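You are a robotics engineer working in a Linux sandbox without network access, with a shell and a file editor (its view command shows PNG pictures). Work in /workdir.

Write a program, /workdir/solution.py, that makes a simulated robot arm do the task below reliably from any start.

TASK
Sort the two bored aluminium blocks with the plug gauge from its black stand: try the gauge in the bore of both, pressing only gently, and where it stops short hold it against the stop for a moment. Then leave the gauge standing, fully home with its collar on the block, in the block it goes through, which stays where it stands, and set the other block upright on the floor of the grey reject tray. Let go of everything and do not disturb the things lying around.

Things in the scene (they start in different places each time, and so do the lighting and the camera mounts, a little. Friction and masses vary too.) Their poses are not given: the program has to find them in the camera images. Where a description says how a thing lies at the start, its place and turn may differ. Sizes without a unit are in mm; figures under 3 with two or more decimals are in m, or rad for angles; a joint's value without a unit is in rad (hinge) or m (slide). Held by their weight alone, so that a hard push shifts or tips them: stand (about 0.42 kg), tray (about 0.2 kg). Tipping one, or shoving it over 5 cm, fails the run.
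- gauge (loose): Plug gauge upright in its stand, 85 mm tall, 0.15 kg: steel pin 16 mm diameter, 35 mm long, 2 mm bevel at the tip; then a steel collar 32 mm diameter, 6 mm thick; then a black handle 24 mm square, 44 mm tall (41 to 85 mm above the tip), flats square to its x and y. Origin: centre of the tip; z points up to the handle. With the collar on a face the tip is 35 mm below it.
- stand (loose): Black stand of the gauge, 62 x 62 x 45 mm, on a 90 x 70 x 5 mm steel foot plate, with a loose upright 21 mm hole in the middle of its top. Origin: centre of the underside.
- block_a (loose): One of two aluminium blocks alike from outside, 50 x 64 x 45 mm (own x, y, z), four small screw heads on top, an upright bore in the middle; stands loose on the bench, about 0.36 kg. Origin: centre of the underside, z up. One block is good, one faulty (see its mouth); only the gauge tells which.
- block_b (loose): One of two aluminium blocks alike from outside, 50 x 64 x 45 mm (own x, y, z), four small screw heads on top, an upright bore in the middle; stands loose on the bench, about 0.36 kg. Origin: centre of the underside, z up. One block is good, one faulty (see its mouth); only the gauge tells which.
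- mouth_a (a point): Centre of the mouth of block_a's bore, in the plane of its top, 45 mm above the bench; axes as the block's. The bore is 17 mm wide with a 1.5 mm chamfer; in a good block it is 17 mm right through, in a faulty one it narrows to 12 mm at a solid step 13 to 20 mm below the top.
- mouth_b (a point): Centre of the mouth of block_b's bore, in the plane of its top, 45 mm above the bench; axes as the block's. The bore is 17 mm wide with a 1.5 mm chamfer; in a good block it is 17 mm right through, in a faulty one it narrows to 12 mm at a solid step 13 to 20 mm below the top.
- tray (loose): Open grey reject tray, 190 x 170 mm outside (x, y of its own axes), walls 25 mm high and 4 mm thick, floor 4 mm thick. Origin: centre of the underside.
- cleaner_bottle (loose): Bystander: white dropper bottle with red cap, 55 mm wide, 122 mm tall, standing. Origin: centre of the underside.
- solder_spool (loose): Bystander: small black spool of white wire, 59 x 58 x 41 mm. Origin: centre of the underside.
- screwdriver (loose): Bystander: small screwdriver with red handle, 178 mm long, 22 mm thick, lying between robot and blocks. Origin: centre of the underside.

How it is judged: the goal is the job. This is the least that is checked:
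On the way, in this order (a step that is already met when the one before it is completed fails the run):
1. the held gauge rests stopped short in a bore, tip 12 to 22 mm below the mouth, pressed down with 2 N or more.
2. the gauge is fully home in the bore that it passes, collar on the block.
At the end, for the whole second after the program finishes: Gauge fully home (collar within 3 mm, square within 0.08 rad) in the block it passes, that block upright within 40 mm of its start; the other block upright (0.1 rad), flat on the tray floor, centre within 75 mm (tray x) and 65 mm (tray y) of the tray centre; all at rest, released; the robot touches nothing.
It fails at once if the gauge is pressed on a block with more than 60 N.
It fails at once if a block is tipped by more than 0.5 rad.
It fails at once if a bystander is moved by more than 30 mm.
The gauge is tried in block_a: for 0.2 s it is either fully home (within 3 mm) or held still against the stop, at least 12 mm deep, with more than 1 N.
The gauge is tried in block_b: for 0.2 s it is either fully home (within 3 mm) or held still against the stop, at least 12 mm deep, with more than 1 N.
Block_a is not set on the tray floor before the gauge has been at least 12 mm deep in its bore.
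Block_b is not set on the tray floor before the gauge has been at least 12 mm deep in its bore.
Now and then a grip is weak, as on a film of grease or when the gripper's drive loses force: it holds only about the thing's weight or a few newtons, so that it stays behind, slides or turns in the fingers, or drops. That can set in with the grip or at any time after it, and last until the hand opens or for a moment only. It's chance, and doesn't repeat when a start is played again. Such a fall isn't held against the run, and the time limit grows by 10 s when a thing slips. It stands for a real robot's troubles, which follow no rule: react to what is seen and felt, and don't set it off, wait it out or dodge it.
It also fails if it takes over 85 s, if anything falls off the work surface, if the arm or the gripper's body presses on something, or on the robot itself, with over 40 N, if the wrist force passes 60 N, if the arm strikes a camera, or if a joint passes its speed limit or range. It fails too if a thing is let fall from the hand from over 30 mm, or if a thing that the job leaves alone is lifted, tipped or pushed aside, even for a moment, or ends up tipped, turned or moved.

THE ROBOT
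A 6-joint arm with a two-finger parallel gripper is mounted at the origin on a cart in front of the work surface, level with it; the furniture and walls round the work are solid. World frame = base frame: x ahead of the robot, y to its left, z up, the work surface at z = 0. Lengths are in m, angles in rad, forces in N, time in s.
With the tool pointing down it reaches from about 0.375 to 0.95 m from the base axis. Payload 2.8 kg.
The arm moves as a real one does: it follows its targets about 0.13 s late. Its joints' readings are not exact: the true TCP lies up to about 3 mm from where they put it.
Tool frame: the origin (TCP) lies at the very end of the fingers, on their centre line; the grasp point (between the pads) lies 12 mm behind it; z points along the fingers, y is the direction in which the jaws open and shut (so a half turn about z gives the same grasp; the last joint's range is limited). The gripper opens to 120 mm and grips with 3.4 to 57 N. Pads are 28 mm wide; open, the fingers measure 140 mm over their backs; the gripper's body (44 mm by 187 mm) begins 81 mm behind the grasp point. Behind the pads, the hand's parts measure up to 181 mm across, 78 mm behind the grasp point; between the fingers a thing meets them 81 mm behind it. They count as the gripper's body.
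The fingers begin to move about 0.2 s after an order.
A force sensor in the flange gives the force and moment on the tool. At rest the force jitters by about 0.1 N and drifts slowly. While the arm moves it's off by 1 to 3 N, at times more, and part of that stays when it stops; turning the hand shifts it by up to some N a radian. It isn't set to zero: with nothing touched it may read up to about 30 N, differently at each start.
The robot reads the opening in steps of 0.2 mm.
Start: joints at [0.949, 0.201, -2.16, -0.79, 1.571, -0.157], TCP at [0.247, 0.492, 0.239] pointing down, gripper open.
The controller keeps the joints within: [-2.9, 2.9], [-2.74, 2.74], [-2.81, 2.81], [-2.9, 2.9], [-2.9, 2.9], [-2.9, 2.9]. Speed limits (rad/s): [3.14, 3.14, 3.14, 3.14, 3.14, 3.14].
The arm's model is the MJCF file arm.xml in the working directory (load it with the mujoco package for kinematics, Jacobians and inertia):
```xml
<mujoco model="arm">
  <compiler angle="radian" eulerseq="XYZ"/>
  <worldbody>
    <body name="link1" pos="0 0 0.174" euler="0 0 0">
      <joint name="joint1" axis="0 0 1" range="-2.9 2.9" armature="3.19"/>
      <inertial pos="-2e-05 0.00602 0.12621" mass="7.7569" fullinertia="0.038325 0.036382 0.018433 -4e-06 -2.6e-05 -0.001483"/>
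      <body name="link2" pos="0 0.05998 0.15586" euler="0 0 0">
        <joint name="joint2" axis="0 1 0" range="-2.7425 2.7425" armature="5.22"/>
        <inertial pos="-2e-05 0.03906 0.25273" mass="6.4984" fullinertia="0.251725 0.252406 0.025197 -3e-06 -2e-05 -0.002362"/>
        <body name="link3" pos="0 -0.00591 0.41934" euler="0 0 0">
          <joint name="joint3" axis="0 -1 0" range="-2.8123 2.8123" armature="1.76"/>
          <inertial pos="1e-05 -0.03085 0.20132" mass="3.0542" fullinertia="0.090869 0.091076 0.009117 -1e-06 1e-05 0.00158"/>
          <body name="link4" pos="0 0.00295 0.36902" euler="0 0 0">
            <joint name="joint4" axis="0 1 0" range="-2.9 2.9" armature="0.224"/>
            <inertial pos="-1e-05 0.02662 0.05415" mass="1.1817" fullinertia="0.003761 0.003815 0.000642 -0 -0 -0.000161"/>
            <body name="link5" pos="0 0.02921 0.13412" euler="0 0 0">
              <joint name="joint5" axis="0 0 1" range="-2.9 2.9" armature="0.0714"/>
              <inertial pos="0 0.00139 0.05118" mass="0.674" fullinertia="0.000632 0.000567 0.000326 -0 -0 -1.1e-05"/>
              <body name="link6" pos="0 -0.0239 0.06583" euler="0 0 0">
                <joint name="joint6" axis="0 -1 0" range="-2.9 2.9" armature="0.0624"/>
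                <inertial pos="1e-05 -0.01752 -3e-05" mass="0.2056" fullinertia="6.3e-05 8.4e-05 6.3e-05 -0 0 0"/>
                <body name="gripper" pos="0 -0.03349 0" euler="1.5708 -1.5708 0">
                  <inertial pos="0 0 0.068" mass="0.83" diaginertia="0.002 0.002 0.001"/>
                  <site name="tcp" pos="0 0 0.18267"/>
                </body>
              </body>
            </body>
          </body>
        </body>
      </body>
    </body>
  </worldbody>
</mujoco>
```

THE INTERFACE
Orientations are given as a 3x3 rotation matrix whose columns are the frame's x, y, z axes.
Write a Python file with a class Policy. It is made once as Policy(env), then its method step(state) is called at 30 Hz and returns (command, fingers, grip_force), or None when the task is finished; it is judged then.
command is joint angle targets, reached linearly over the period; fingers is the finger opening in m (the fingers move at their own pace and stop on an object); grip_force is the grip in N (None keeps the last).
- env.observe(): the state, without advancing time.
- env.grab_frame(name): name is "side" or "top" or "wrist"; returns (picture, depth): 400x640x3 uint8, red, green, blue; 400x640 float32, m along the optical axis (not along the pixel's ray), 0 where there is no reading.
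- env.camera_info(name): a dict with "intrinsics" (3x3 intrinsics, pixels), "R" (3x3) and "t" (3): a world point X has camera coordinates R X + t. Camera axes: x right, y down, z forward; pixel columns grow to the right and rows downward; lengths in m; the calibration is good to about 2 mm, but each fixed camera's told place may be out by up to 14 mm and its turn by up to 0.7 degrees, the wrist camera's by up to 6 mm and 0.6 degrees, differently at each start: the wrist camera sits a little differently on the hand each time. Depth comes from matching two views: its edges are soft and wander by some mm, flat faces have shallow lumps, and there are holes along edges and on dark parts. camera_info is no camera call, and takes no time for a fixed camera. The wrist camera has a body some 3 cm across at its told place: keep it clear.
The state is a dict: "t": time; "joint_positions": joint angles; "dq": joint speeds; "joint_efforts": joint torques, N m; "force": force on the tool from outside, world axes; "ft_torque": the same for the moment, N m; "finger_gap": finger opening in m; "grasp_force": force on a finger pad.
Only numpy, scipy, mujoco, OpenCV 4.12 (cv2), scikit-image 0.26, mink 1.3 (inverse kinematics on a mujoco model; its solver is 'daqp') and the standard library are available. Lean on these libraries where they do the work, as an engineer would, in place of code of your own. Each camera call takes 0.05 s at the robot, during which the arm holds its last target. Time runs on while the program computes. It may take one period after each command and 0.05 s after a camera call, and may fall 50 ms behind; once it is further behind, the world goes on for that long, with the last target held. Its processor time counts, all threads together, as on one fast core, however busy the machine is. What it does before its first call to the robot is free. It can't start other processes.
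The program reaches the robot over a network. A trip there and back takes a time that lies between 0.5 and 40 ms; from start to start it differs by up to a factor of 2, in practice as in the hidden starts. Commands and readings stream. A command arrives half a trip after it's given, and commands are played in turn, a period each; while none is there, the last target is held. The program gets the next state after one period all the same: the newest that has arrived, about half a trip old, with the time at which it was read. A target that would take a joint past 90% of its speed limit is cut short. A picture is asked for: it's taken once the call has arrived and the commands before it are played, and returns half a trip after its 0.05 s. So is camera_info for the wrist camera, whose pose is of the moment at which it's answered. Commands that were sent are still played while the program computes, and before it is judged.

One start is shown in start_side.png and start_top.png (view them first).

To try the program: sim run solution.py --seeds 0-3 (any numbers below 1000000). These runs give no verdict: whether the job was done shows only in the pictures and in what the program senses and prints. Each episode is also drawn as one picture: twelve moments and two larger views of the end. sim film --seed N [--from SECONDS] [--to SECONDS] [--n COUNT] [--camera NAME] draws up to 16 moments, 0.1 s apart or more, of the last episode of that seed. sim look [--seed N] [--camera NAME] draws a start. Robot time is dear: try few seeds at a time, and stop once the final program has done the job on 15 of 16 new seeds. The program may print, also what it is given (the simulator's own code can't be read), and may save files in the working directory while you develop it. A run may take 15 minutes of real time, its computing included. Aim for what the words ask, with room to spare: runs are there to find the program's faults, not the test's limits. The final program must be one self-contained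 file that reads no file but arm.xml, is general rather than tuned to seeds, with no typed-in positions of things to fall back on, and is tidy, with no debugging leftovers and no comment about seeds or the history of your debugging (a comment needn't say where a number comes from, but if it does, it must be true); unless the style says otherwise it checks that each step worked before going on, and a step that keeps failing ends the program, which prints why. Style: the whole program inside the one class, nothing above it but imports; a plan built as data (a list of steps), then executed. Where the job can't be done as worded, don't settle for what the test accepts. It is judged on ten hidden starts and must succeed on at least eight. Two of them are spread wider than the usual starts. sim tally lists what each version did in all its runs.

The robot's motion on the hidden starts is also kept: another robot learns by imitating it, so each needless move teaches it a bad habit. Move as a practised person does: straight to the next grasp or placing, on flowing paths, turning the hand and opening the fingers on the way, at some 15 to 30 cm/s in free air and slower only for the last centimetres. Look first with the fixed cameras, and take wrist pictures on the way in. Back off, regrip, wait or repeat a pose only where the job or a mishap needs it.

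View /workdir/start_side.png

View /workdir/start_top.png

```bash
cd /workdir; ls -la; cat arm.xml; sim --help; nproc; python -V
```

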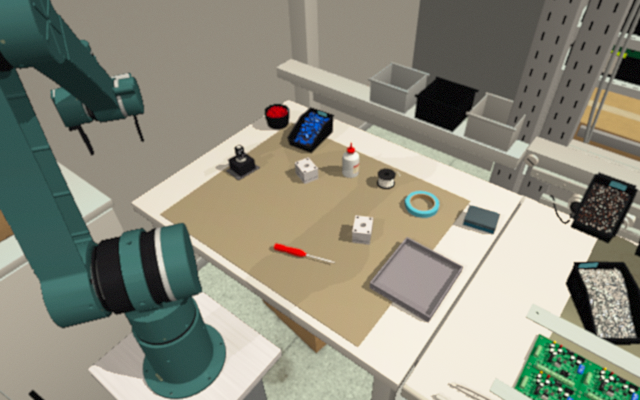

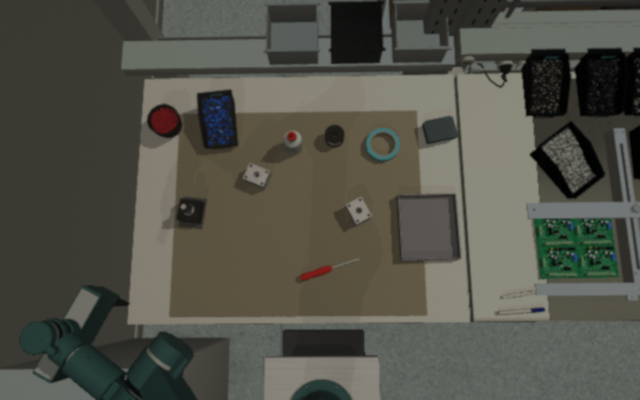

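```text
total 656
drwxr-xr-x  3 agent agent   4096 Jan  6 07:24 .
drwxr-xr-x 23 root  root    4096 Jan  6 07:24 ..
-rw-r--r--  1 agent agent   2091 Jan  1  1970 arm.xml
drwxr-xr-x  2 agent agent   4096 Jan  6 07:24 pics
-rw-r--r--  1 agent agent 380233 Jan  1  1970 start_side.png
-rw-r--r--  1 agent agent 270405 Jan  1  1970 start_top.png
<mujoco model="arm">
  <compiler angle="radian" eulerseq="XYZ"/>
  <worldbody>
    <body name="link1" pos="0 0 0.174" euler="0 0 0">
      <joint name="joint1" axis="0 0 1" range="-2.9 2.9" armature="3.19"/>
      <inertial pos="-2e-05 0.00602 0.12621" mass="7.7569" fullinertia="0.038325 0.036382 0.018433 -4e-06 -2.6e-05 -0.001483"/>
      <body name="link2" pos="0 0.05998 0.15586" euler="0 0 0">
        <joint name="joint2" axis="0 1 0" range="-2.7425 2.7425" armature="5.22"/>
        <inertial pos="-2e-05 0.03906 0.25273" mass="6.4984" fullinertia="0.251725 0.252406 0.025197 -3e-06 -2e-05 -0.002362"/>
        <body name="link3" pos="0 -0.00591 0.41934" euler="0 0 0">
          <joint name="joint3" axis="0 -1 0" range="-2.8123 2.8123" armature="1.76"/>
          <inertial pos="1e-05 -0.03085 0.20132" mass="3.0542" fullinertia="0.090869 0.091076 0.009117 -1e-06 1e-05 0.00158"/>
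          <body name="link4" pos="0 0.00295 0.36902" euler="0 0 0">
            <joint name="joint4" axis="0 1 0" range="-2.9 2.9" armature="0.224"/>
            <inertial pos="-1e-05 0.02662 0.05415" mass="1.1817" fullinertia="0.003761 0.003815 0.000642 -0 -0 -0.000161"/>
            <body name="link5" pos="0 0.02921 0.13412" euler="0 0 0">
              <joint name="joint5" axis="0 0 1" range="-2.9 2.9" armature="0.0714"/>
              <inertial pos="0 0.00139 0.05118" mass="0.674" fullinertia="0.000632 0.000567 0.000326 -0 -0 -1.1e-05"/>
              <body name="link6" pos="0 -0.0239 0.06583" euler="0 0 0">
                <joint name="joint6" axis="0 -1 0" range="-2.9 2.9" armature="0.0624"/>
                <inertial pos="1e-05 -0.01752 -3e-05" mass="0.2056" fullinertia="6.3e-05 8.4e-05 6.3e-05 -0 0 0"/>
                <body name="gripper" pos="0 -0.03349 0" euler="1.5708 -1.5708 0">
                  <inertial pos="0 0 0.068" mass="0.83" diaginertia="0.002 0.002 0.001"/>
                  <site name="tcp" pos="0 0 0.18267"/>
                </body>
              </body>
            </body>
          </body>
        </body>
      </body>
    </body>
  </worldbody>
</mujoco>usage: sim [-h] {run,look,film,tally} ...

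positional arguments:
  {run,look,film,tally}

options:
  -h, --help            show this help message and exit
4
Python 3.13.15
```

```bash
cd /workdir; for c in run look film tally; do sim $c --help; done; ls pics; for s in 1 2 3 4 5 6; do sim look --seed $s --camera top; done; sim look --seed 1 --camera wrist
```

```text
usage: sim run [-h] [--seeds SEEDS] [--film] program

positional arguments:
  program

options:
  -h, --help     show this help message and exit
  --seeds SEEDS
  --film
usage: sim look [-h] [--seed SEED] [--camera CAMERA]

options:
  -h, --help       show this help message and exit
  --seed SEED
  --camera CAMERA
usage: sim film [-h] [--seed SEED] [--from START] [--to STOP] [--n N]
                [--camera CAMERA]

options:
  -h, --help       show this help message and exit
  --seed SEED
  --from START
  --to STOP
  --n N
  --camera CAMERA
usage: sim tally [-h] [program]

positional arguments:
  program

options:
  -h, --help  show this help message and exit
picture: /workdir/pics/look_1.png
picture: /workdir/pics/look_2.png
picture: /workdir/pics/look_3.png
picture: /workdir/pics/look_4.png
picture: /workdir/pics/look_5.png
picture: /workdir/pics/look_6.png
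picture: /workdir/pics/look_7.png
```

```bash
cd /workdir; python -c "
import cv2,numpy as np
I=[cv2.imread(f'pics/look_{i}.png') for i in range(1,8)]
print([i.shape for i in I])
cv2.imwrite('m.png',np.vstack([np.hstack(I[k:k+2]) for k in (0,2,4)]))"
```

View /workdir/m.png

View /workdir/pics/look_7.png

```text
[(400, 640, 3), (400, 640, 3), (400, 640, 3), (400, 640, 3), (400, 640, 3), (400, 640, 3), (400, 640, 3)]
```

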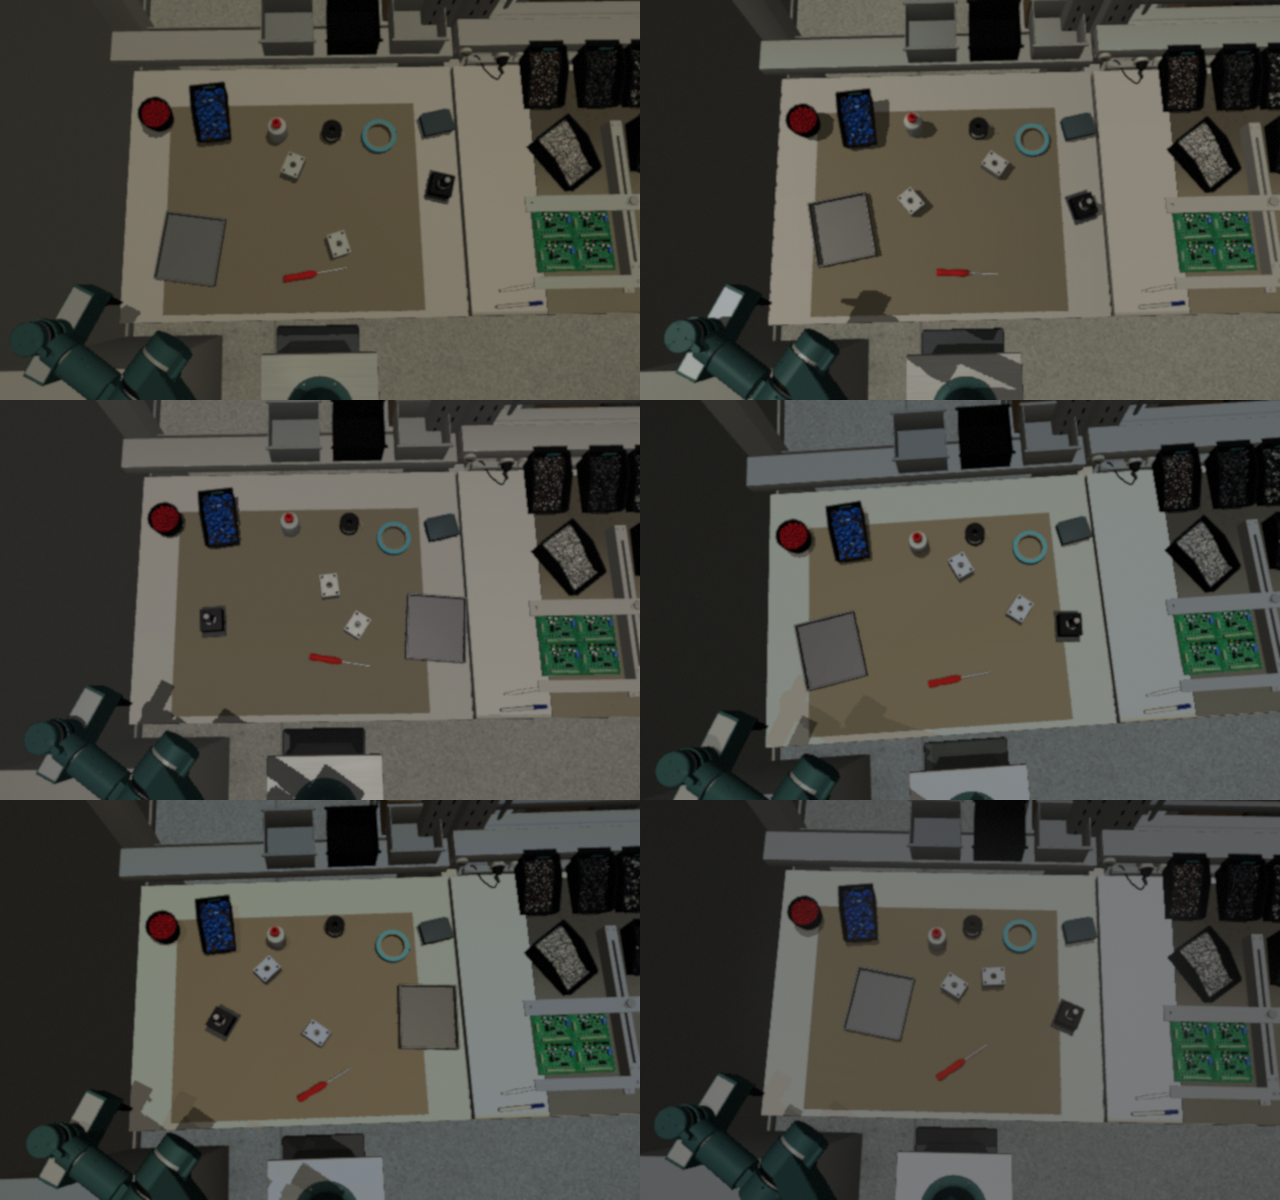

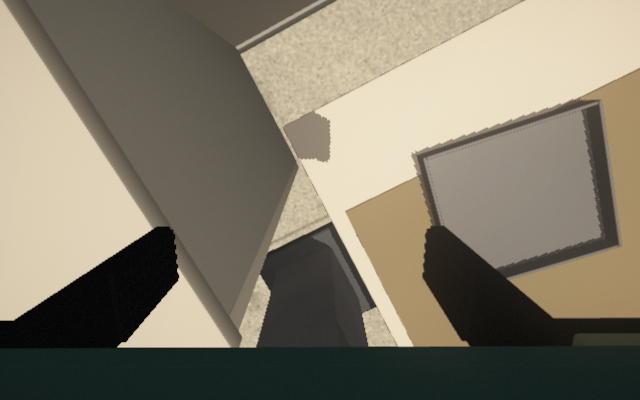

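```bash
cd /workdir; mkdir -p d; cat > probe.py <<'E'
import numpy as np, pickle, time, os
class Policy:
    def __init__(s, env):
        s.env=env
        D={'state':env.observe()}
        for c in ('top','side','wrist'):
            D[c]=(*env.grab_frame(c),env.camera_info(c))
        pickle.dump(D,open(f'/workdir/d/start_{time.time():.3f}.pkl','wb'))
        print(D['state']); print([D[c][2] for c in ('top','side','wrist')])
    def step(s,st): return None
E
sim run probe.py --seeds 0-7 | cut -c1-1500 | head -90; ls d
```

```text
seed 0: ran (1.46 s)
  peaks (forces smoothed over 0.04 s; joint_speed as a share of its limit): {'wrist_N': 0.14, 'joint_speed': 0.0}
  printed:
    {'t': 0.0, 'joint_positions': array([ 0.94856645,  0.20557661, -2.16070895, -0.78563894,  1.57077602,
           -0.15740164]), 'dq': array([ 9.69252780e-04, -3.09474150e-05, -1.86836907e-03, -4.25678021e-04,
            7.81876655e-05, -6.41425138e-05]), 'joint_efforts': array([-6.24416241e-02, -2.31808041e+01,  2.36451289e+01, -3.87342991e+00,
            2.06735321e-03,  8.31831084e-03]), 'force': array([  4.68439695,   8.82199391, -14.76526657]), 'ft_torque': array([ 0.20855876, -0.26724152, -0.09221634]), 'grasp_force': 0.0, 'finger_gap': 0.12013199999999999}
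    [{'intrinsics': array([[472.10718775,   0.        , 318.03470489],
           [  0.        , 472.10718775, 200.83402869],
           [  0.        ,   0.        ,   1.        ]]), 'R': array([[-1.00637579e-02, -9.99949278e-01,  4.03454371e-04],
           [-9.78461597e-01,  9.76430450e-03, -2.06197871e-01],
           [ 2.06183473e-01, -2.46989007e-03, -9.78510233e-01]]), 't': array([0.02343568, 0.59468739, 1.25204178])}, {'intrinsics': array([[453.85000969,   0.        , 328.92449628],
           [  0.        , 453.85000969, 204.08598933],
           [  0.        ,   0.        ,   1.        ]]), 'R': array([[ 0.56117931, -0.82736414, -0.02337457],
           [-0.58078842, -0.37349852, -0.72331436],
           [ 0.589714  ,  0.41948473, -0.69012315]]), 't': array([-0.3238261 ,  0.3640525 ,  1.01755195])}, {'intrinsics': array([[352.35525805,   0.        , 320.82592867],
           [  0.        , 352.35525805, 195.95370931],
           [  0.        ,   0.        ,   1.        ]]), 'R': array([[ 8.94007000e-01, -4.48052920e-01, -2.56637664e-04],
           [-4.34477996e-01, -8.67060382e-01,  2.43793285e-01],
           [-1.09454814e-01, -2.17841400e-01, -9.69827185e-01]]), 't': array([-0.00578059,  0.49886544,  0.53481485])}]
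seed 1: ran (1.47 s)
  peaks (forces smoothed over 0.04 s; joint_speed as a share of its limit): {'wrist_N': 0.14, 'joint_speed': 0.0}
  printed:
    {'t': 0.0, 'joint_positions': array([ 0.94856775,  0.2055778 , -2.16071076, -0.78564023,  1.57077639,
           -0.15739821]), 'dq': array([ 0.00039111,  0.0003766 , -0.00174506, -0.00011252,  0.00168697,
            0.00066534]), 'joint_efforts': array([-5.79406073e-02, -2.32080217e+01,  2.36554018e+01, -3.87034748e+00,
            2.50035330e-02,  1.93445710e-02]), 'force': array([ 1.26361998, -8.53961209, -3.8109136 ]), 'ft_torque': array([-0.07866301,  0.04513568, -0.10845356]), 'grasp_force': 0.0, 'finger_gap': 0.12013199999999999}
    [{'intrinsics': array([[472.10718775,   0.        , 318.03470489],
           [  0.        , 472.10718775, 200.83402869],
           [  0.        ,   0.        ,   1.        ]]), 'R': array([[-0.01870988, -0.99982293, -0.00201346],
           [-0.98295591,  0.01876253, -0.18288152],
           [ 0.18288691, -0.00144255, -0.9831329 ]]), 't': array([0.021611  , 0.55274908, 1.25698439])}, {'intrinsics': array([[453.85000969,   0.        , 328.92449628],
           [  0.        , 453.85000969, 204.08598933],
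           [  0.        ,   0.        ,   1.        ]]), 'R': array([[ 0.56458388, -0.82534285, -0.00736356],
           [-0.59157075, -0.39841618, -0.70093409],
           [ 0.57557718,  0.40009215, -0.71318804]]), 't': array([-0.34377194,  0.35558556,  1.0312071 ])}, {'intrinsics': array([[352.35525805,   0.        , 320.82592867],
           [  0.        , 352.35525805, 195.95370931],
           [  0.        ,   0.        ,   1.        ]]), 'R': array([[ 8.94007000e-01, -4.48052920e-01, -2.56637664e-04],
           [-4.34477996e-01, -8.67060382e-01,  2.43793285e-01],
           [-1.09454814e-01, -2.17841400e-01, -9.69827185e-01]]), 't': array([-0.00578201,  0.49886481,  0.53481673])}]
seed 2: ran (1.46 s)
  peaks (forces smoothed over 0.04 s; joint_speed as a share of its limit): {'wrist_N': 0.14, 'joint_speed': 0.0}
  printed:
    {'t': 0.0, 'joint_positions': array([ 0.94856949,  0.20557784, -2.16070993, -0.78563906,  1.57077498,
           -0.15739717]), 'dq': array([ 0.00028685, -0.00014538, -0.00049949,  0.00022392,  0.00128188,
           -0.00067889]), 'joint_efforts': array([-6.23670600e-02, -2.32263177e+01,  2.36443178e+01, -3.87384369e+00,
            3.95072127e-03, -1.49353705e-02]), 'force': array([ -0.35186218,  -3.14777677, -12.70557563]), 'ft_torque': array([ 0.12911901,  0.16339373, -0.04228621]), 'grasp_force': 0.0, 'finger_gap': 0.12013199999999999}
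    [{'intrinsics': array([[472.10718775,   0.        , 318.03470489],
           [  0.        , 472.10718775, 200.83402869],
           [  0.        ,   0.        ,   1.        ]]), 'R': array([[-0.02572097, -0.99961948, -0.00996616],
           [-0.97840363,  0.02721795, -0.20490368],
           [ 0.20509696,  0.0044806 , -0.9787314 ]]), 't': array([0.02329881, 0.58213756, 1.28248307])}, {'intrinsics': array([[453.85000969,   0.        , 328.92449628],
           [  0.        , 453.85000969, 204.08598933],
           [  0.        ,   0.        ,   1.        ]]), 'R': array([[ 0.58315879, -0.8121968 , -0.01619235],
           [-0.55849835, -0.38636887, -0.73402908],
           [ 0.58991985,  0.43709891, -0.67892497]]), 't': array([-0.32870708,  0.40248285,  1.0141705 ])}, {'intrinsics': array([[352.35525805,   0.        , 320.82592867],
           [  0.        , 352.35525805, 195.95370931],
           [  0.        ,   0.        ,   1.        ]]), 'R': array([[ 8.94007000e-01, -4.48052920e-01, -2.56637664e-04],
           [-4.34477996e-01, -8.67060382e-01,  2.43793285e-01],
           [-1.09454814e-01, -2.17841400e-01, -9.69827185e-01]]), 't': array([-0.00578936,  0.49886134,  0.53482097])}]
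seed 3: ran (1.47 s)
  peaks (forces smoothed over 0.04 s; joint_speed as a share of its limit): {'wrist_N': 0.14, 'joint_speed': 0.0}
  printed:
    {'t': 0.0, 'joint_positions': array([ 0.94856823,  0.20557761, -2.16071122, -0.7856392 ,  1.57077813,
           -0.15739889]), 'dq': array([ 0.00014917,  0.00064694, -0.00093964,  0.00039034,  0.00061013,
           -0.00048256]), 'joint_efforts': array([-7.97391532e-02, -2.32570568e+01,  2.36396417e+01, -3.85055748e+00,
            1.37452620e-02, -2.96064124e-03]), 'force': array([4.20335565, 0.07692902, 0.57581168]), 'ft_torque': array([-0.00497232, -0.0554714 , -0.01886208]), 'grasp_force': 0.0, 'finger_gap': 0.12013199999999999}
    [{'intrinsics': array([[472.10718775,   0.        , 318.03470489],
           [  0.        , 472.10718775, 200.83402869],
           [  0.        ,   0.        ,   1.        ]]), 'R': array([[-1.19673786e-02, -9.99928123e-01, -7.29139074e-04],
           [-9.81804682e-01,  1.18886701e-02, -1.89521042e-01],
           [ 1.89516088e-01, -1.55219791e-03, -9.81876389e-01]]), 't': array([0.00661519, 0.57483617, 1.28224046])}, {'intrinsics': array([[453.85000969,   0.        , 328.92449628],
           [  0.        , 453.85000969, 204.08598933],
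           [  0.        ,   0.        ,   1.        ]]), 'R': array([[ 0.59922066, -0.80000259,  0.03050332],
           [-0.53959949, -0.4317323 , -0.72279984],
           [ 0.59141102,  0.41665702, -0.69038391]]), 't': array([-0.3483932 ,  0.35501957,  1.02771177])}, {'intrinsics': array([[352.35525805,   0.        , 320.82592867],
           [  0.        , 352.35525805, 195.95370931],
           [  0.        ,   0.        ,   1.        ]]), 'R': array([[ 8.94007000e-01, -4.48052920e-01, -2.56637664e-04],
           [-4.34477996e-01, -8.67060382e-01,  2.43793285e-01],
           [-1.09454814e-01, -2.17841400e-01, -9.69827185e-01]]), 't': array([-0.00578347,  0.49886401,  0.53481536])}]
seed 4: ran (1.47 s)
  peaks (forces smoothed over 0.04 s; joint_speed as a share of its limit): {'wrist_N': 0.14, 'joint_speed': 0.0}
  printed:
    {'t': 0.0, 'joint_positions': array([ 0.94856805,  0.20557785, -2.16071029, -0.78563816,  1.57077666,
           -0.15739898]), 'dq': array([ 0.00045981,  0.0004272 , -0.00126894, -0.00045091,  0.00038942,
            0.00013473]), 'joint_efforts': array([-6.59868333e-02, -2.32424222e+01,  2.36395488e+01, -3.86561264e+00,
           -1.46116429e-02, -1.13422674e-02]), 'force': array([-10.56761617,  -0.96920994,  -3.14748211]), 'ft_torque': array([ 0.00897742,  0.3227806 , -0.10989093]), 'grasp_force': 0.0, 'finger_gap': 0.12013199999999999}
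    [{'intrinsics': array([[472.10718775,   0.        , 318.03470489],
           [  0.        , 472.10718775, 200.83402869],
           [  0.        ,   0.        ,   1.        ]]), 'R': array([[-0.07758473, -0.99696012, -0.00714988],
start_1799220378.675.pkl
start_1799220378.850.pkl
start_1799220379.073.pkl
start_1799220380.877.pkl
start_1799220392.726.pkl
start_1799220392.761.pkl
start_1799220393.532.pkl
start_1799220397.109.pkl
```

```bash
cd /workdir; cat > v.py <<'E'
import numpy as np,pickle,glob,cv2,mujoco
np.set_printoptions(precision=4,suppress=True)
def cloud(dep,ci):
    K=ci['intrinsics'];v,u=np.mgrid[:400,:640]
    P=np.stack([(u-K[0,2])/K[0,0]*dep,(v-K[1,2])/K[1,1]*dep,dep],-1)
    return (P-ci['t'])@ci['R']
def hm(P,dep,lo=-.02,hi=.1):
    im=cv2.applyColorMap(np.clip((P[...,2]-lo)/(hi-lo)*255,0,255).astype('u1'),cv2.COLORMAP_TURBO);im[dep==0]=0;return im
if __name__=='__main__':
  F=sorted(glob.glob('d/start*'))
  rows=[]
  for f in F[:3]:
    D=pickle.load(open(f,'rb'));r=[]
    im,dep,ci=D['top'];P=cloud(dep,ci)
    c=lambda a:cv2.resize(a[70:330,120:480],None,fx=2,fy=2,interpolation=cv2.INTER_NEAREST)
    im2,dep2,ci2=D['side']
    rows.append(np.hstack([c(im[...,::-1]),c(hm(P,dep)),c(hm(cloud(dep2,ci2),dep2))]))
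  cv2.imwrite('m.png',np.vstack(rows))
  m=mujoco.MjModel.from_xml_path('arm.xml');d=mujoco.MjData(m);d.qpos[:]=D['state']['joint_positions'];mujoco.mj_forward(m,d)
  p=d.site_xpos[0];R=d.site_xmat[0].reshape(3,3);ci=D['wrist'][2]
  print(p,R);print('cam in tool',R.T@(-ci['R'].T@ci['t']-p),R.T@ci['R'].T)
  for c in('top','side'):print(-D[c][2]['R'].T@D[c][2]['t'])
  im,dep,ci=D['wrist'];cv2.imwrite('m2.png',np.hstack([im[...,::-1],hm(cloud(dep,ci),dep,-.02,.35)]))
E
python v.py
```

View /workdir/m.png

View /workdir/m2.png

```text
[0.2455 0.4902 0.2348] [[ 0.4482  0.8939 -0.0057]
 [ 0.8939 -0.4483 -0.008 ]
 [-0.0097 -0.0015 -1.    ]]
cam in tool [ 0.0643  0.0058 -0.1629] [[ 0.0002 -0.9722 -0.2343]
 [ 1.     -0.0001  0.0013]
 [-0.0013 -0.2343  0.9722]]
[0.3215 0.0018 1.368 ]
[-0.2075 -0.5536  0.9768]
```

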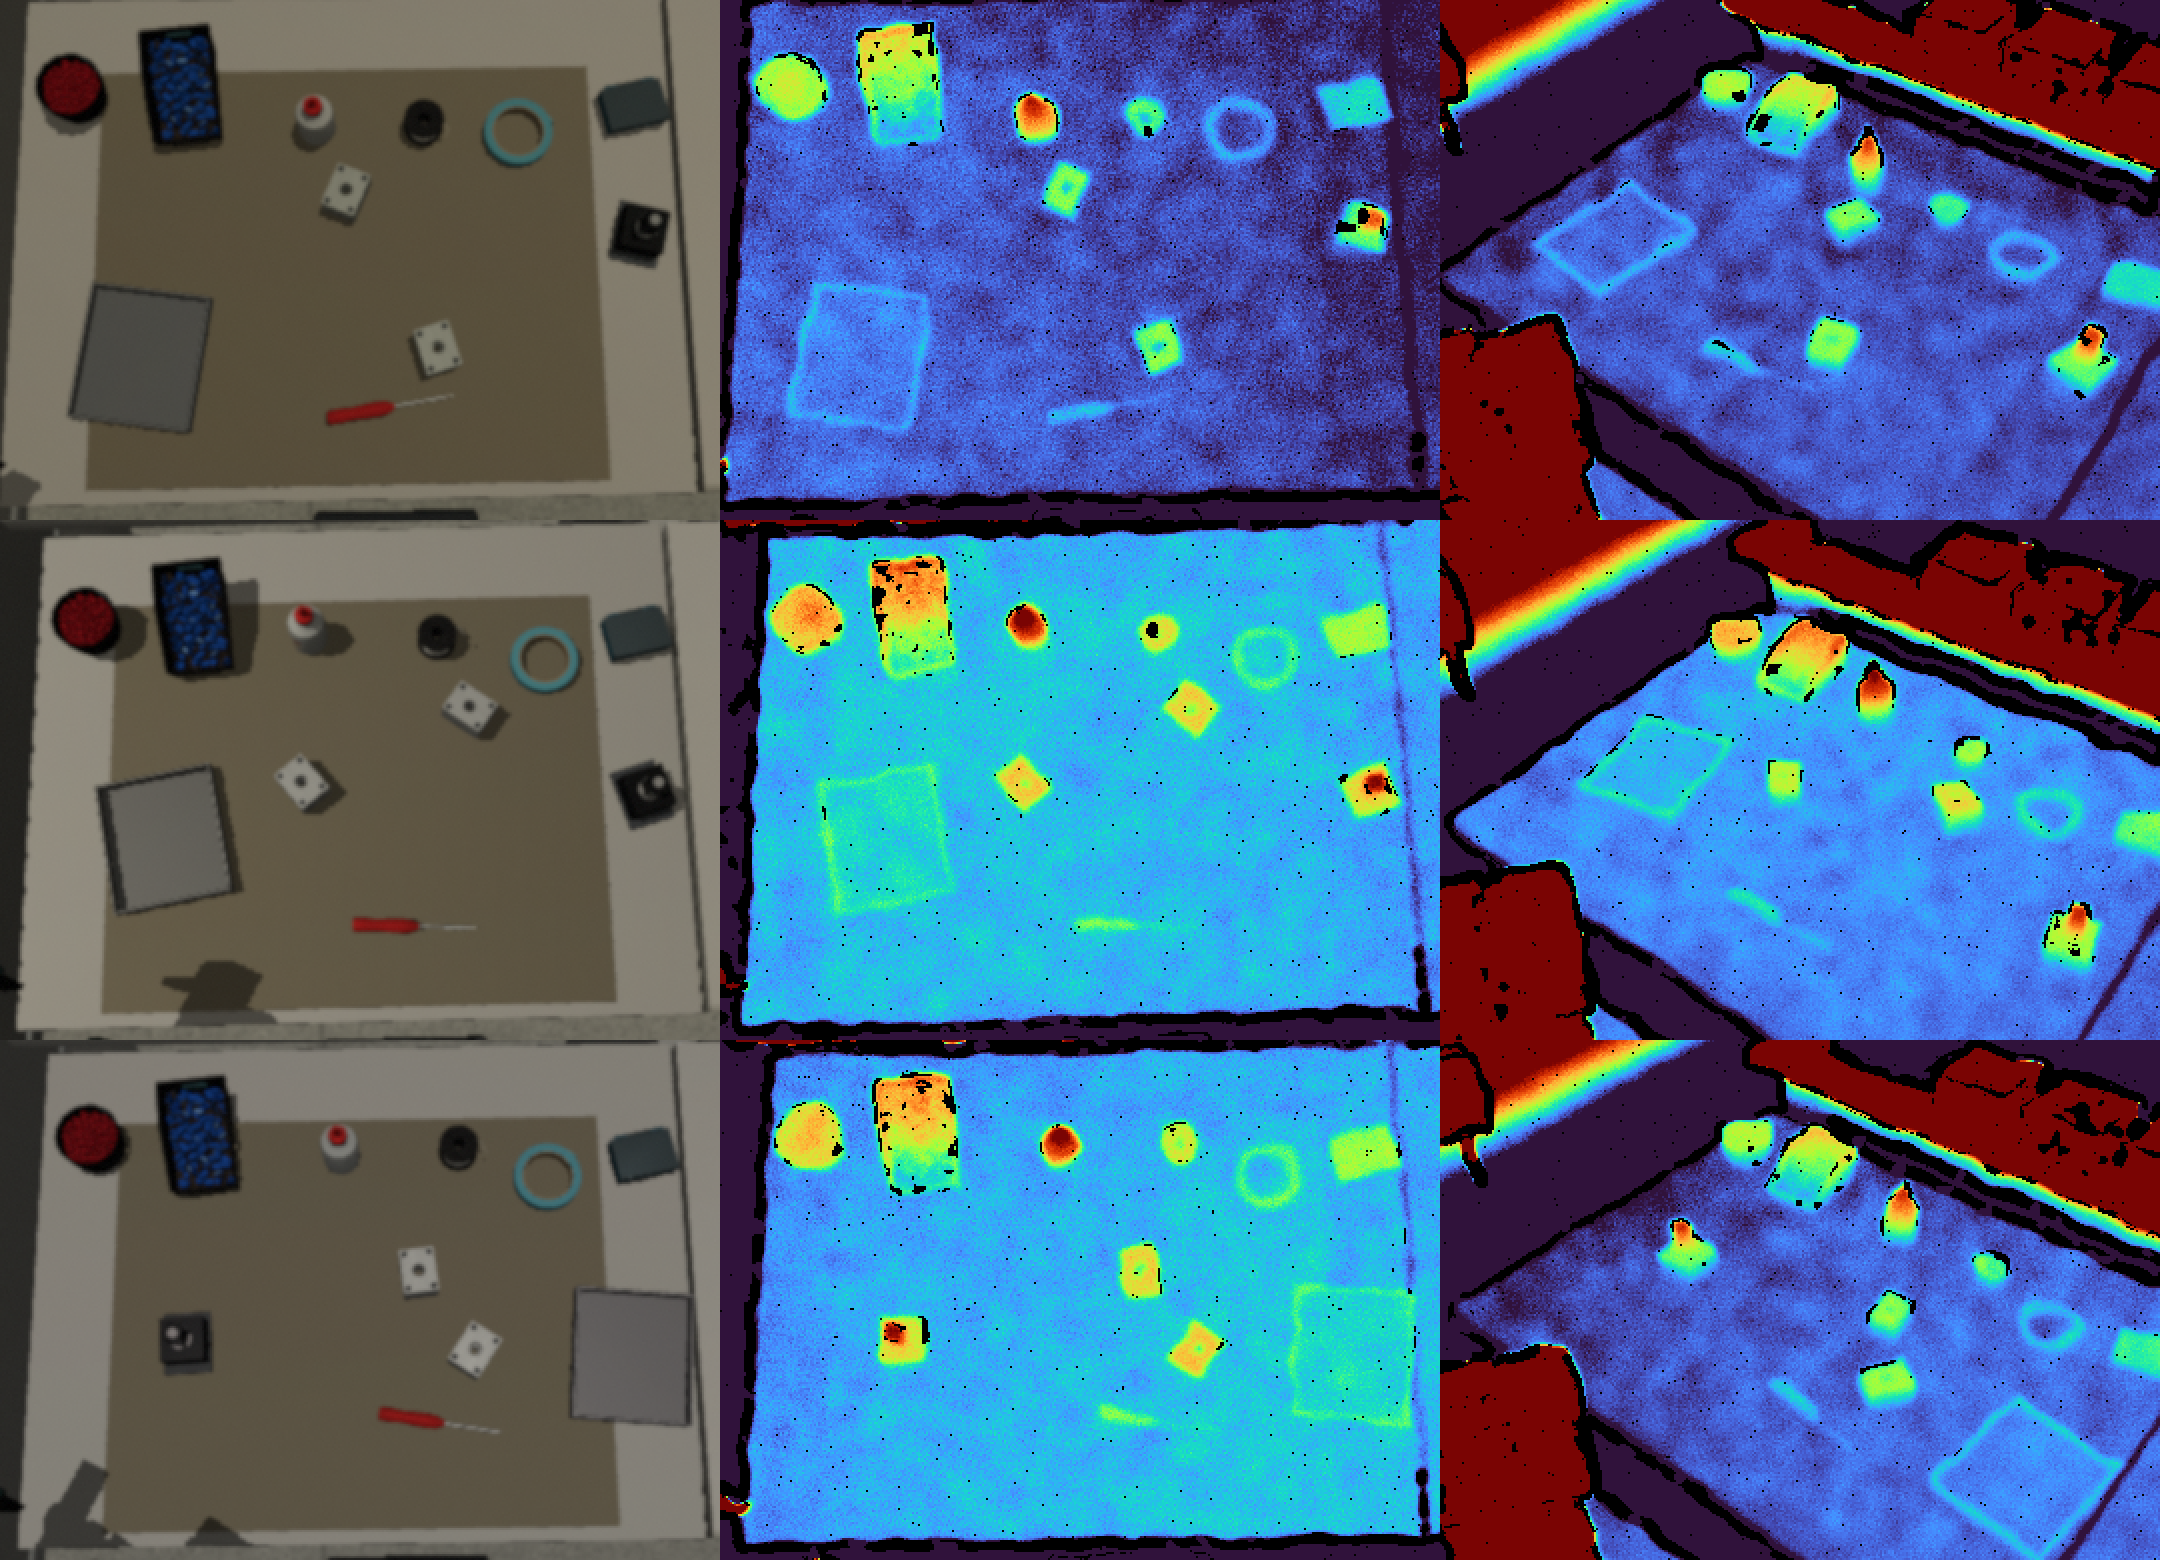

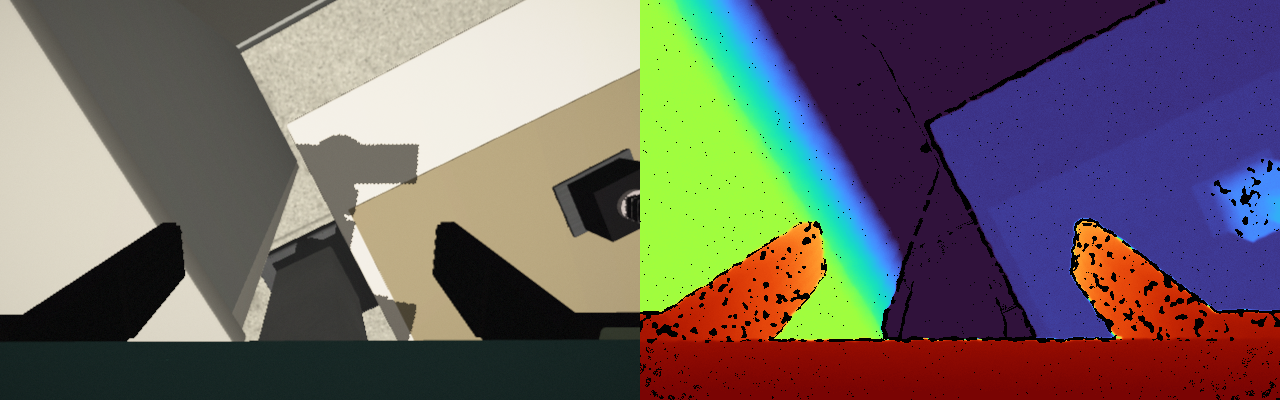

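```bash
cd /workdir; cat > c.py <<'E'
from v import *
import time
from scipy import ndimage as ndi
G=0.003;X0,Y0,NX,NY=0.24,-0.62,240,413
def maps(im,dep,ci):
    P=cloud(dep,ci);ok=(dep>0)&(P[...,0]>.3)&(P[...,0]<.9)&(abs(P[...,1])<.45)&(abs(P[...,2])<.04)
    Q=P[ok][::7];A=np.c_[Q[:,:2],np.ones(len(Q))];w=np.ones(len(Q),bool)
    for tol in(.015,.008,.005,.004):
        c=np.linalg.lstsq(A[w],Q[w,2],rcond=None)[0];w=abs(A@c-Q[:,2])<tol
    P[...,2]-=P[...,:2]@c[:2]+c[2]
    return P,c
rows=[]
for f in sorted(glob.glob('d/start*')):
    D=pickle.load(open(f,'rb'));im,dep,ci=D['top'];P,c=maps(im,dep,ci);z=P[...,2]
    ok=(dep>0)&(P[...,0]>.28)&(P[...,0]<.95)&(abs(P[...,1])<.6)
    mat=np.median(im[ok&(abs(z)<.004)&(abs(P[...,1])<.3)],0)
    print(f,c,mat)
    m=ndi.binary_fill_holes(cv2.morphologyEx((ok&(z>.028)).astype('u1'),cv2.MORPH_CLOSE,np.ones((3,3))))
    L,n=ndi.label(m)
    for i in range(1,n+1):
        k=(L==i)&ok&(z>.028)
        if k.sum()<60:continue
        r=cv2.minAreaRect(P[k][:,:2].astype('f4'))
        print('  ',np.round(r[0],3),np.round(sorted(r[1]),3),k.sum(),np.percentile(z[k],[50,97]).round(3),(np.median(im[k],0)/mat.mean()).round(2))
    rows.append(hm(P,dep,-.005,.025)[60:340,100:500])
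cv2.imwrite('m.png',np.vstack([np.hstack(rows[:4]),np.hstack(rows[4:])]))
E
python c.py
```

View /workdir/m.png

```text
d/start_1799220378.675.pkl [-0.0049  0.0143 -0.0072] [88. 79. 59.]
   [0.939 0.099] [0.022 0.935] 5225 [0.16  0.237] [0.7  0.68 0.6 ]
   [ 0.868 -0.521] [0.159 0.164] 1271 [0.167 0.192] [0.25 0.21 0.17]
   [ 0.941 -0.408] [0.018 0.063] 159 [0.179 0.194] [0.86 0.82 0.7 ]
   [0.84  0.324] [0.118 0.173] 1444 [0.046 0.066] [0.17 0.36 0.62]
   [0.829 0.482] [0.086 0.108] 817 [0.045 0.054] [0.98 0.09 0.13]
   [ 0.79  -0.344] [0.066 0.083] 440 [0.032 0.038] [0.56 0.65 0.62]
   [0.777 0.123] [0.062 0.076] 410 [0.071 0.1  ] [1.23 0.96 0.78]
   [ 0.778 -0.035] [0.049 0.053] 215 [0.038 0.045] [0.24 0.23 0.2 ]
   [0.668 0.084] [0.048 0.068] 343 [0.042 0.049] [1.59 1.58 1.38]
   [ 0.605 -0.345] [0.063 0.065] 367 [0.046 0.091] [0.24 0.24 0.21]
   [ 0.542 -0.585] [0.03  0.052] 200 [0.062 0.071] [1.63 1.65 1.43]
   [ 0.439 -0.047] [0.054 0.064] 390 [0.042 0.05 ] [1.65 1.63 1.43]
   [ 0.317 -0.586] [0.028 0.028] 114 [0.057 0.065] [1.62 1.63 1.42]
   [0.304 0.505] [0.053 0.119] 925 [0.412 0.42 ] [0.69 0.81 0.73]
d/start_1799220378.850.pkl [0.0038 0.0085 0.0084] [94. 85. 67.]
   [ 0.878 -0.582] [0.035 0.144] 695 [0.157 0.185] [0.16 0.13 0.12]
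   [ 0.948 -0.273] [0.005 0.098] 108 [0.15  0.166] [0.66 0.65 0.58]
   [ 0.947 -0.052] [0.005 0.059] 68 [0.154 0.181] [0.75 0.73 0.66]
   [0.947 0.269] [0.005 0.058] 62 [0.15  0.158] [0.7  0.68 0.61]
   [0.865 0.306] [0.113 0.159] 1142 [0.048 0.063] [0.16 0.33 0.62]
   [0.846 0.463] [0.09  0.105] 776 [0.045 0.057] [0.89 0.1  0.13]
   [0.828 0.136] [0.052 0.069] 312 [0.069 0.104] [1.07 0.82 0.75]
   [ 0.807 -0.36 ] [0.065 0.091] 425 [0.031 0.037] [0.56 0.65 0.65]
   [ 0.813 -0.061] [0.049 0.055] 199 [0.037 0.044] [0.24 0.23 0.21]
   [ 0.696 -0.106] [0.061 0.064] 386 [0.041 0.049] [1.55 1.52 1.41]
   [0.59  0.144] [0.051 0.065] 353 [0.042 0.049] [1.68 1.66 1.55]
   [ 0.565 -0.356] [0.065 0.067] 439 [0.045 0.091] [0.2  0.2  0.18]
   [ 0.553 -0.591] [0.017 0.047] 112 [0.059 0.067] [1.61 1.55 1.41]
   [ 0.334 -0.592] [0.016 0.028] 84 [0.059 0.068] [1.61 1.56 1.41]
   [0.317 0.518] [0.076 0.171] 1346 [0.415 0.509] [0.62 0.74 0.72]
d/start_1799220379.073.pkl [-0.0063 -0.0096  0.0134] [90. 82. 67.]
   [0.941 0.073] [0.018 0.929] 4580 [0.161 0.235] [0.73 0.72 0.68]
   [ 0.873 -0.589] [0.024 0.155] 644 [0.157 0.188] [0.08 0.08 0.08]
   [0.851 0.296] [0.118 0.163] 1383 [0.052 0.067] [0.19 0.39 0.7 ]
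   [0.838 0.454] [0.097 0.105] 836 [0.049 0.06 ] [0.94 0.1  0.15]
   [0.815 0.08 ] [0.059 0.062] 315 [0.071 0.101] [1.37 1.05 1.  ]
   [ 0.816 -0.096] [0.048 0.06 ] 242 [0.037 0.044] [0.25 0.24 0.23]
   [ 0.795 -0.37 ] [0.06  0.085] 174 [0.03  0.034] [0.59 0.68 0.7 ]
   [ 0.623 -0.035] [0.052 0.074] 407 [0.041 0.048] [1.71 1.68 1.61]
   [ 0.548 -0.596] [0.006 0.041] 66 [0.051 0.06 ] [1.57 1.53 1.43]
   [0.528 0.307] [0.065 0.066] 441 [0.044 0.09 ] [0.43 0.41 0.41]
   [ 0.508 -0.111] [0.052 0.065] 371 [0.043 0.05 ] [1.82 1.81 1.72]
   [0.309 0.48 ] [0.057 0.121] 1079 [0.414 0.421] [0.75 0.9  0.84]
d/start_1799220380.877.pkl [-0.0039  0.0029  0.012 ] [91. 84. 66.]
   [ 0.943 -0.158] [0.014 0.457] 2009 [0.166 0.235] [0.78 0.76 0.7 ]
   [0.946 0.2  ] [0.008 0.25 ] 443 [0.151 0.228] [0.87 0.85 0.78]
   [ 0.873 -0.585] [0.03  0.153] 817 [0.156 0.184] [0.11 0.1  0.1 ]
   [0.858 0.302] [0.115 0.171] 1335 [0.049 0.062] [0.17 0.36 0.65]
   [0.847 0.459] [0.094 0.107] 834 [0.048 0.054] [0.96 0.11 0.16]
   [0.805 0.089] [0.053 0.057] 305 [0.064 0.1  ] [1.24 1.01 0.93]
   [ 0.801 -0.36 ] [0.071 0.079] 381 [0.031 0.036] [0.57 0.67 0.67]
   [ 0.79  -0.063] [0.053 0.057] 207 [0.037 0.044] [0.26 0.25 0.22]
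   [0.688 0.01 ] [0.054 0.068] 377 [0.043 0.049] [1.83 1.77 1.64]
   [0.575 0.259] [0.063 0.069] 420 [0.044 0.09 ] [0.31 0.3  0.29]
   [ 0.55  -0.592] [0.017 0.046] 121 [0.06  0.069] [1.58 1.53 1.41]
   [ 0.533 -0.105] [0.05  0.068] 366 [0.042 0.048] [1.87 1.81 1.68]
   [0.316 0.51 ] [0.072 0.158] 1456 [0.415 0.516] [0.5  0.73 0.68]
   [ 0.327 -0.593] [0.014 0.026] 81 [0.059 0.066] [1.58 1.54 1.41]
d/start_1799220392.726.pkl [-0.0062  0.0071 -0.0091] [100.  92.  72.]
   [0.937 0.081] [0.025 0.93 ] 5147 [0.161 0.236] [0.58 0.58 0.53]
   [ 0.939 -0.494] [0.022 0.211] 779 [0.183 0.195] [0.69 0.69 0.65]
   [ 0.865 -0.585] [0.03  0.166] 538 [0.155 0.187] [0.1  0.09 0.1 ]
   [0.844 0.307] [0.11  0.159] 1233 [0.049 0.063] [0.15 0.33 0.62]
   [ 0.784 -0.358] [0.065 0.088] 423 [0.031 0.036] [0.56 0.66 0.66]
   [0.83  0.467] [0.092 0.104] 793 [0.047 0.055] [0.92 0.09 0.12]
   [ 0.802 -0.065] [0.041 0.054] 146 [0.037 0.043] [0.24 0.22 0.2 ]
   [0.78  0.099] [0.058 0.07 ] 345 [0.072 0.102] [1.2  0.95 0.82]
   [ 0.698 -0.019] [0.052 0.069] 352 [0.043 0.05 ] [1.45 1.51 1.53]
   [ 0.56  -0.175] [0.051 0.074] 391 [0.043 0.049] [1.44 1.5  1.52]
   [ 0.532 -0.591] [0.018 0.047] 127 [0.062 0.071] [1.22 1.27 1.3 ]
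   [ 0.508 -0.313] [0.066 0.075] 512 [0.047 0.09 ] [0.22 0.22 0.22]
   [ 0.314 -0.59 ] [0.019 0.028] 108 [0.063 0.073] [1.22 1.27 1.28]
   [0.306 0.483] [0.054 0.095] 991 [0.414 0.419] [1.16 1.2  1.14]
d/start_1799220392.761.pkl [-0.0029  0.0002 -0.0098] [99. 88. 68.]
   [ 0.942 -0.037] [0.017 0.695] 3267 [0.163 0.235] [0.52 0.51 0.46]
   [ 0.871 -0.539] [0.122 0.157] 621 [0.155 0.188] [0.06 0.07 0.07]
   [ 0.942 -0.422] [0.015 0.038] 98 [0.172 0.181] [0.78 0.76 0.71]
   [0.946 0.431] [0.008 0.198] 334 [0.149 0.161] [0.65 0.64 0.59]
   [0.866 0.304] [0.111 0.151] 1247 [0.047 0.066] [0.15 0.34 0.65]
   [0.837 0.458] [0.089 0.109] 785 [0.047 0.055] [0.93 0.08 0.13]
   [ 0.824 -0.06 ] [0.055 0.059] 239 [0.037 0.044] [0.24 0.22 0.2 ]
   [ 0.793 -0.361] [0.062 0.089] 231 [0.03  0.035] [0.58 0.66 0.65]
   [0.784 0.123] [0.046 0.066] 295 [0.07  0.097] [1.18 0.82 0.75]
   [0.692 0.149] [0.053 0.066] 328 [0.04  0.047] [1.45 1.52 1.56]
   [ 0.542 -0.593] [0.015 0.044] 89 [0.055 0.061] [1.22 1.28 1.33]
   [0.546 0.283] [0.063 0.069] 375 [0.045 0.093] [0.32 0.29 0.28]
   [0.5   0.009] [0.053 0.071] 388 [0.042 0.051] [1.46 1.52 1.58]
   [ 0.324 -0.591] [0.017 0.042] 91 [0.058 0.064] [1.24 1.29 1.34]
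   [0.314 0.507] [0.066 0.151] 1073 [0.416 0.422] [0.84 0.93 0.86]
d/start_1799220393.532.pkl [ 0.0016 -0.0037  0.0074] [88. 81. 66.]
   [0.94  0.085] [0.02  0.924] 4729 [0.161 0.234] [0.6  0.6  0.57]
   [ 0.874 -0.582] [0.035 0.152] 775 [0.158 0.186] [0.23 0.22 0.23]
   [0.853 0.304] [0.114 0.154] 1371 [0.051 0.065] [0.31 0.42 0.65]
   [0.829 0.463] [0.098 0.105] 789 [0.047 0.054] [0.93 0.22 0.23]
   [ 0.808 -0.046] [0.046 0.052] 182 [0.037 0.042] [0.42 0.41 0.38]
   [ 0.796 -0.361] [0.055 0.083] 347 [0.031 0.037] [0.65 0.73 0.74]
   [0.759 0.067] [0.052 0.062] 321 [0.073 0.105] [1.29 1.06 0.97]
   [ 0.647 -0.106] [0.054 0.065] 361 [0.044 0.051] [1.47 1.48 1.48]
   [0.617 0.003] [0.056 0.063] 350 [0.042 0.049] [1.46 1.47 1.48]
   [ 0.539 -0.324] [0.063 0.071] 461 [0.046 0.092] [0.46 0.45 0.43]
   [ 0.553 -0.594] [0.013 0.049] 105 [0.057 0.067] [1.26 1.29 1.29]
   [0.305 0.501] [0.049 0.144] 855 [0.412 0.419] [1.09 1.17 1.15]
   [ 0.334 -0.593] [0.016 0.03 ] 72 [0.062 0.07 ] [1.25 1.28 1.28]
d/start_1799220397.109.pkl [0.0087 0.0006 0.002 ] [85. 78. 62.]
   [0.94  0.089] [0.019 0.926] 4085 [0.157 0.235] [0.63 0.63 0.59]
   [ 0.877 -0.581] [0.037 0.145] 795 [0.158 0.182] [0.08 0.08 0.08]
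   [0.861 0.307] [0.11  0.144] 1312 [0.049 0.064] [0.15 0.33 0.65]
   [0.831 0.464] [0.087 0.109] 878 [0.048 0.058] [0.88 0.08 0.11]
   [ 0.802 -0.354] [0.058 0.083] 218 [0.03  0.034] [0.55 0.64 0.65]
   [ 0.807 -0.069] [0.052 0.053] 160 [0.036 0.042] [0.24 0.21 0.2 ]
   [0.776 0.097] [0.06  0.063] 366 [0.07 0.1 ] [1.27 0.96 0.83]
   [0.574 0.133] [0.056 0.073] 426 [0.042 0.049] [1.59 1.63 1.64]
   [ 0.555 -0.592] [0.016 0.04 ] 117 [0.058 0.066] [1.37 1.41 1.41]
   [ 0.539 -0.11 ] [0.051 0.067] 381 [0.042 0.05 ] [1.64 1.69 1.71]
   [0.499 0.33 ] [0.063 0.064] 515 [0.047 0.093] [0.32 0.32 0.31]
   [ 0.337 -0.592] [0.015 0.03 ] 80 [0.056 0.065] [1.37 1.41 1.41]
   [0.309 0.514] [0.057 0.174] 989 [0.415 0.42 ] [1.36 1.36 1.32]
```

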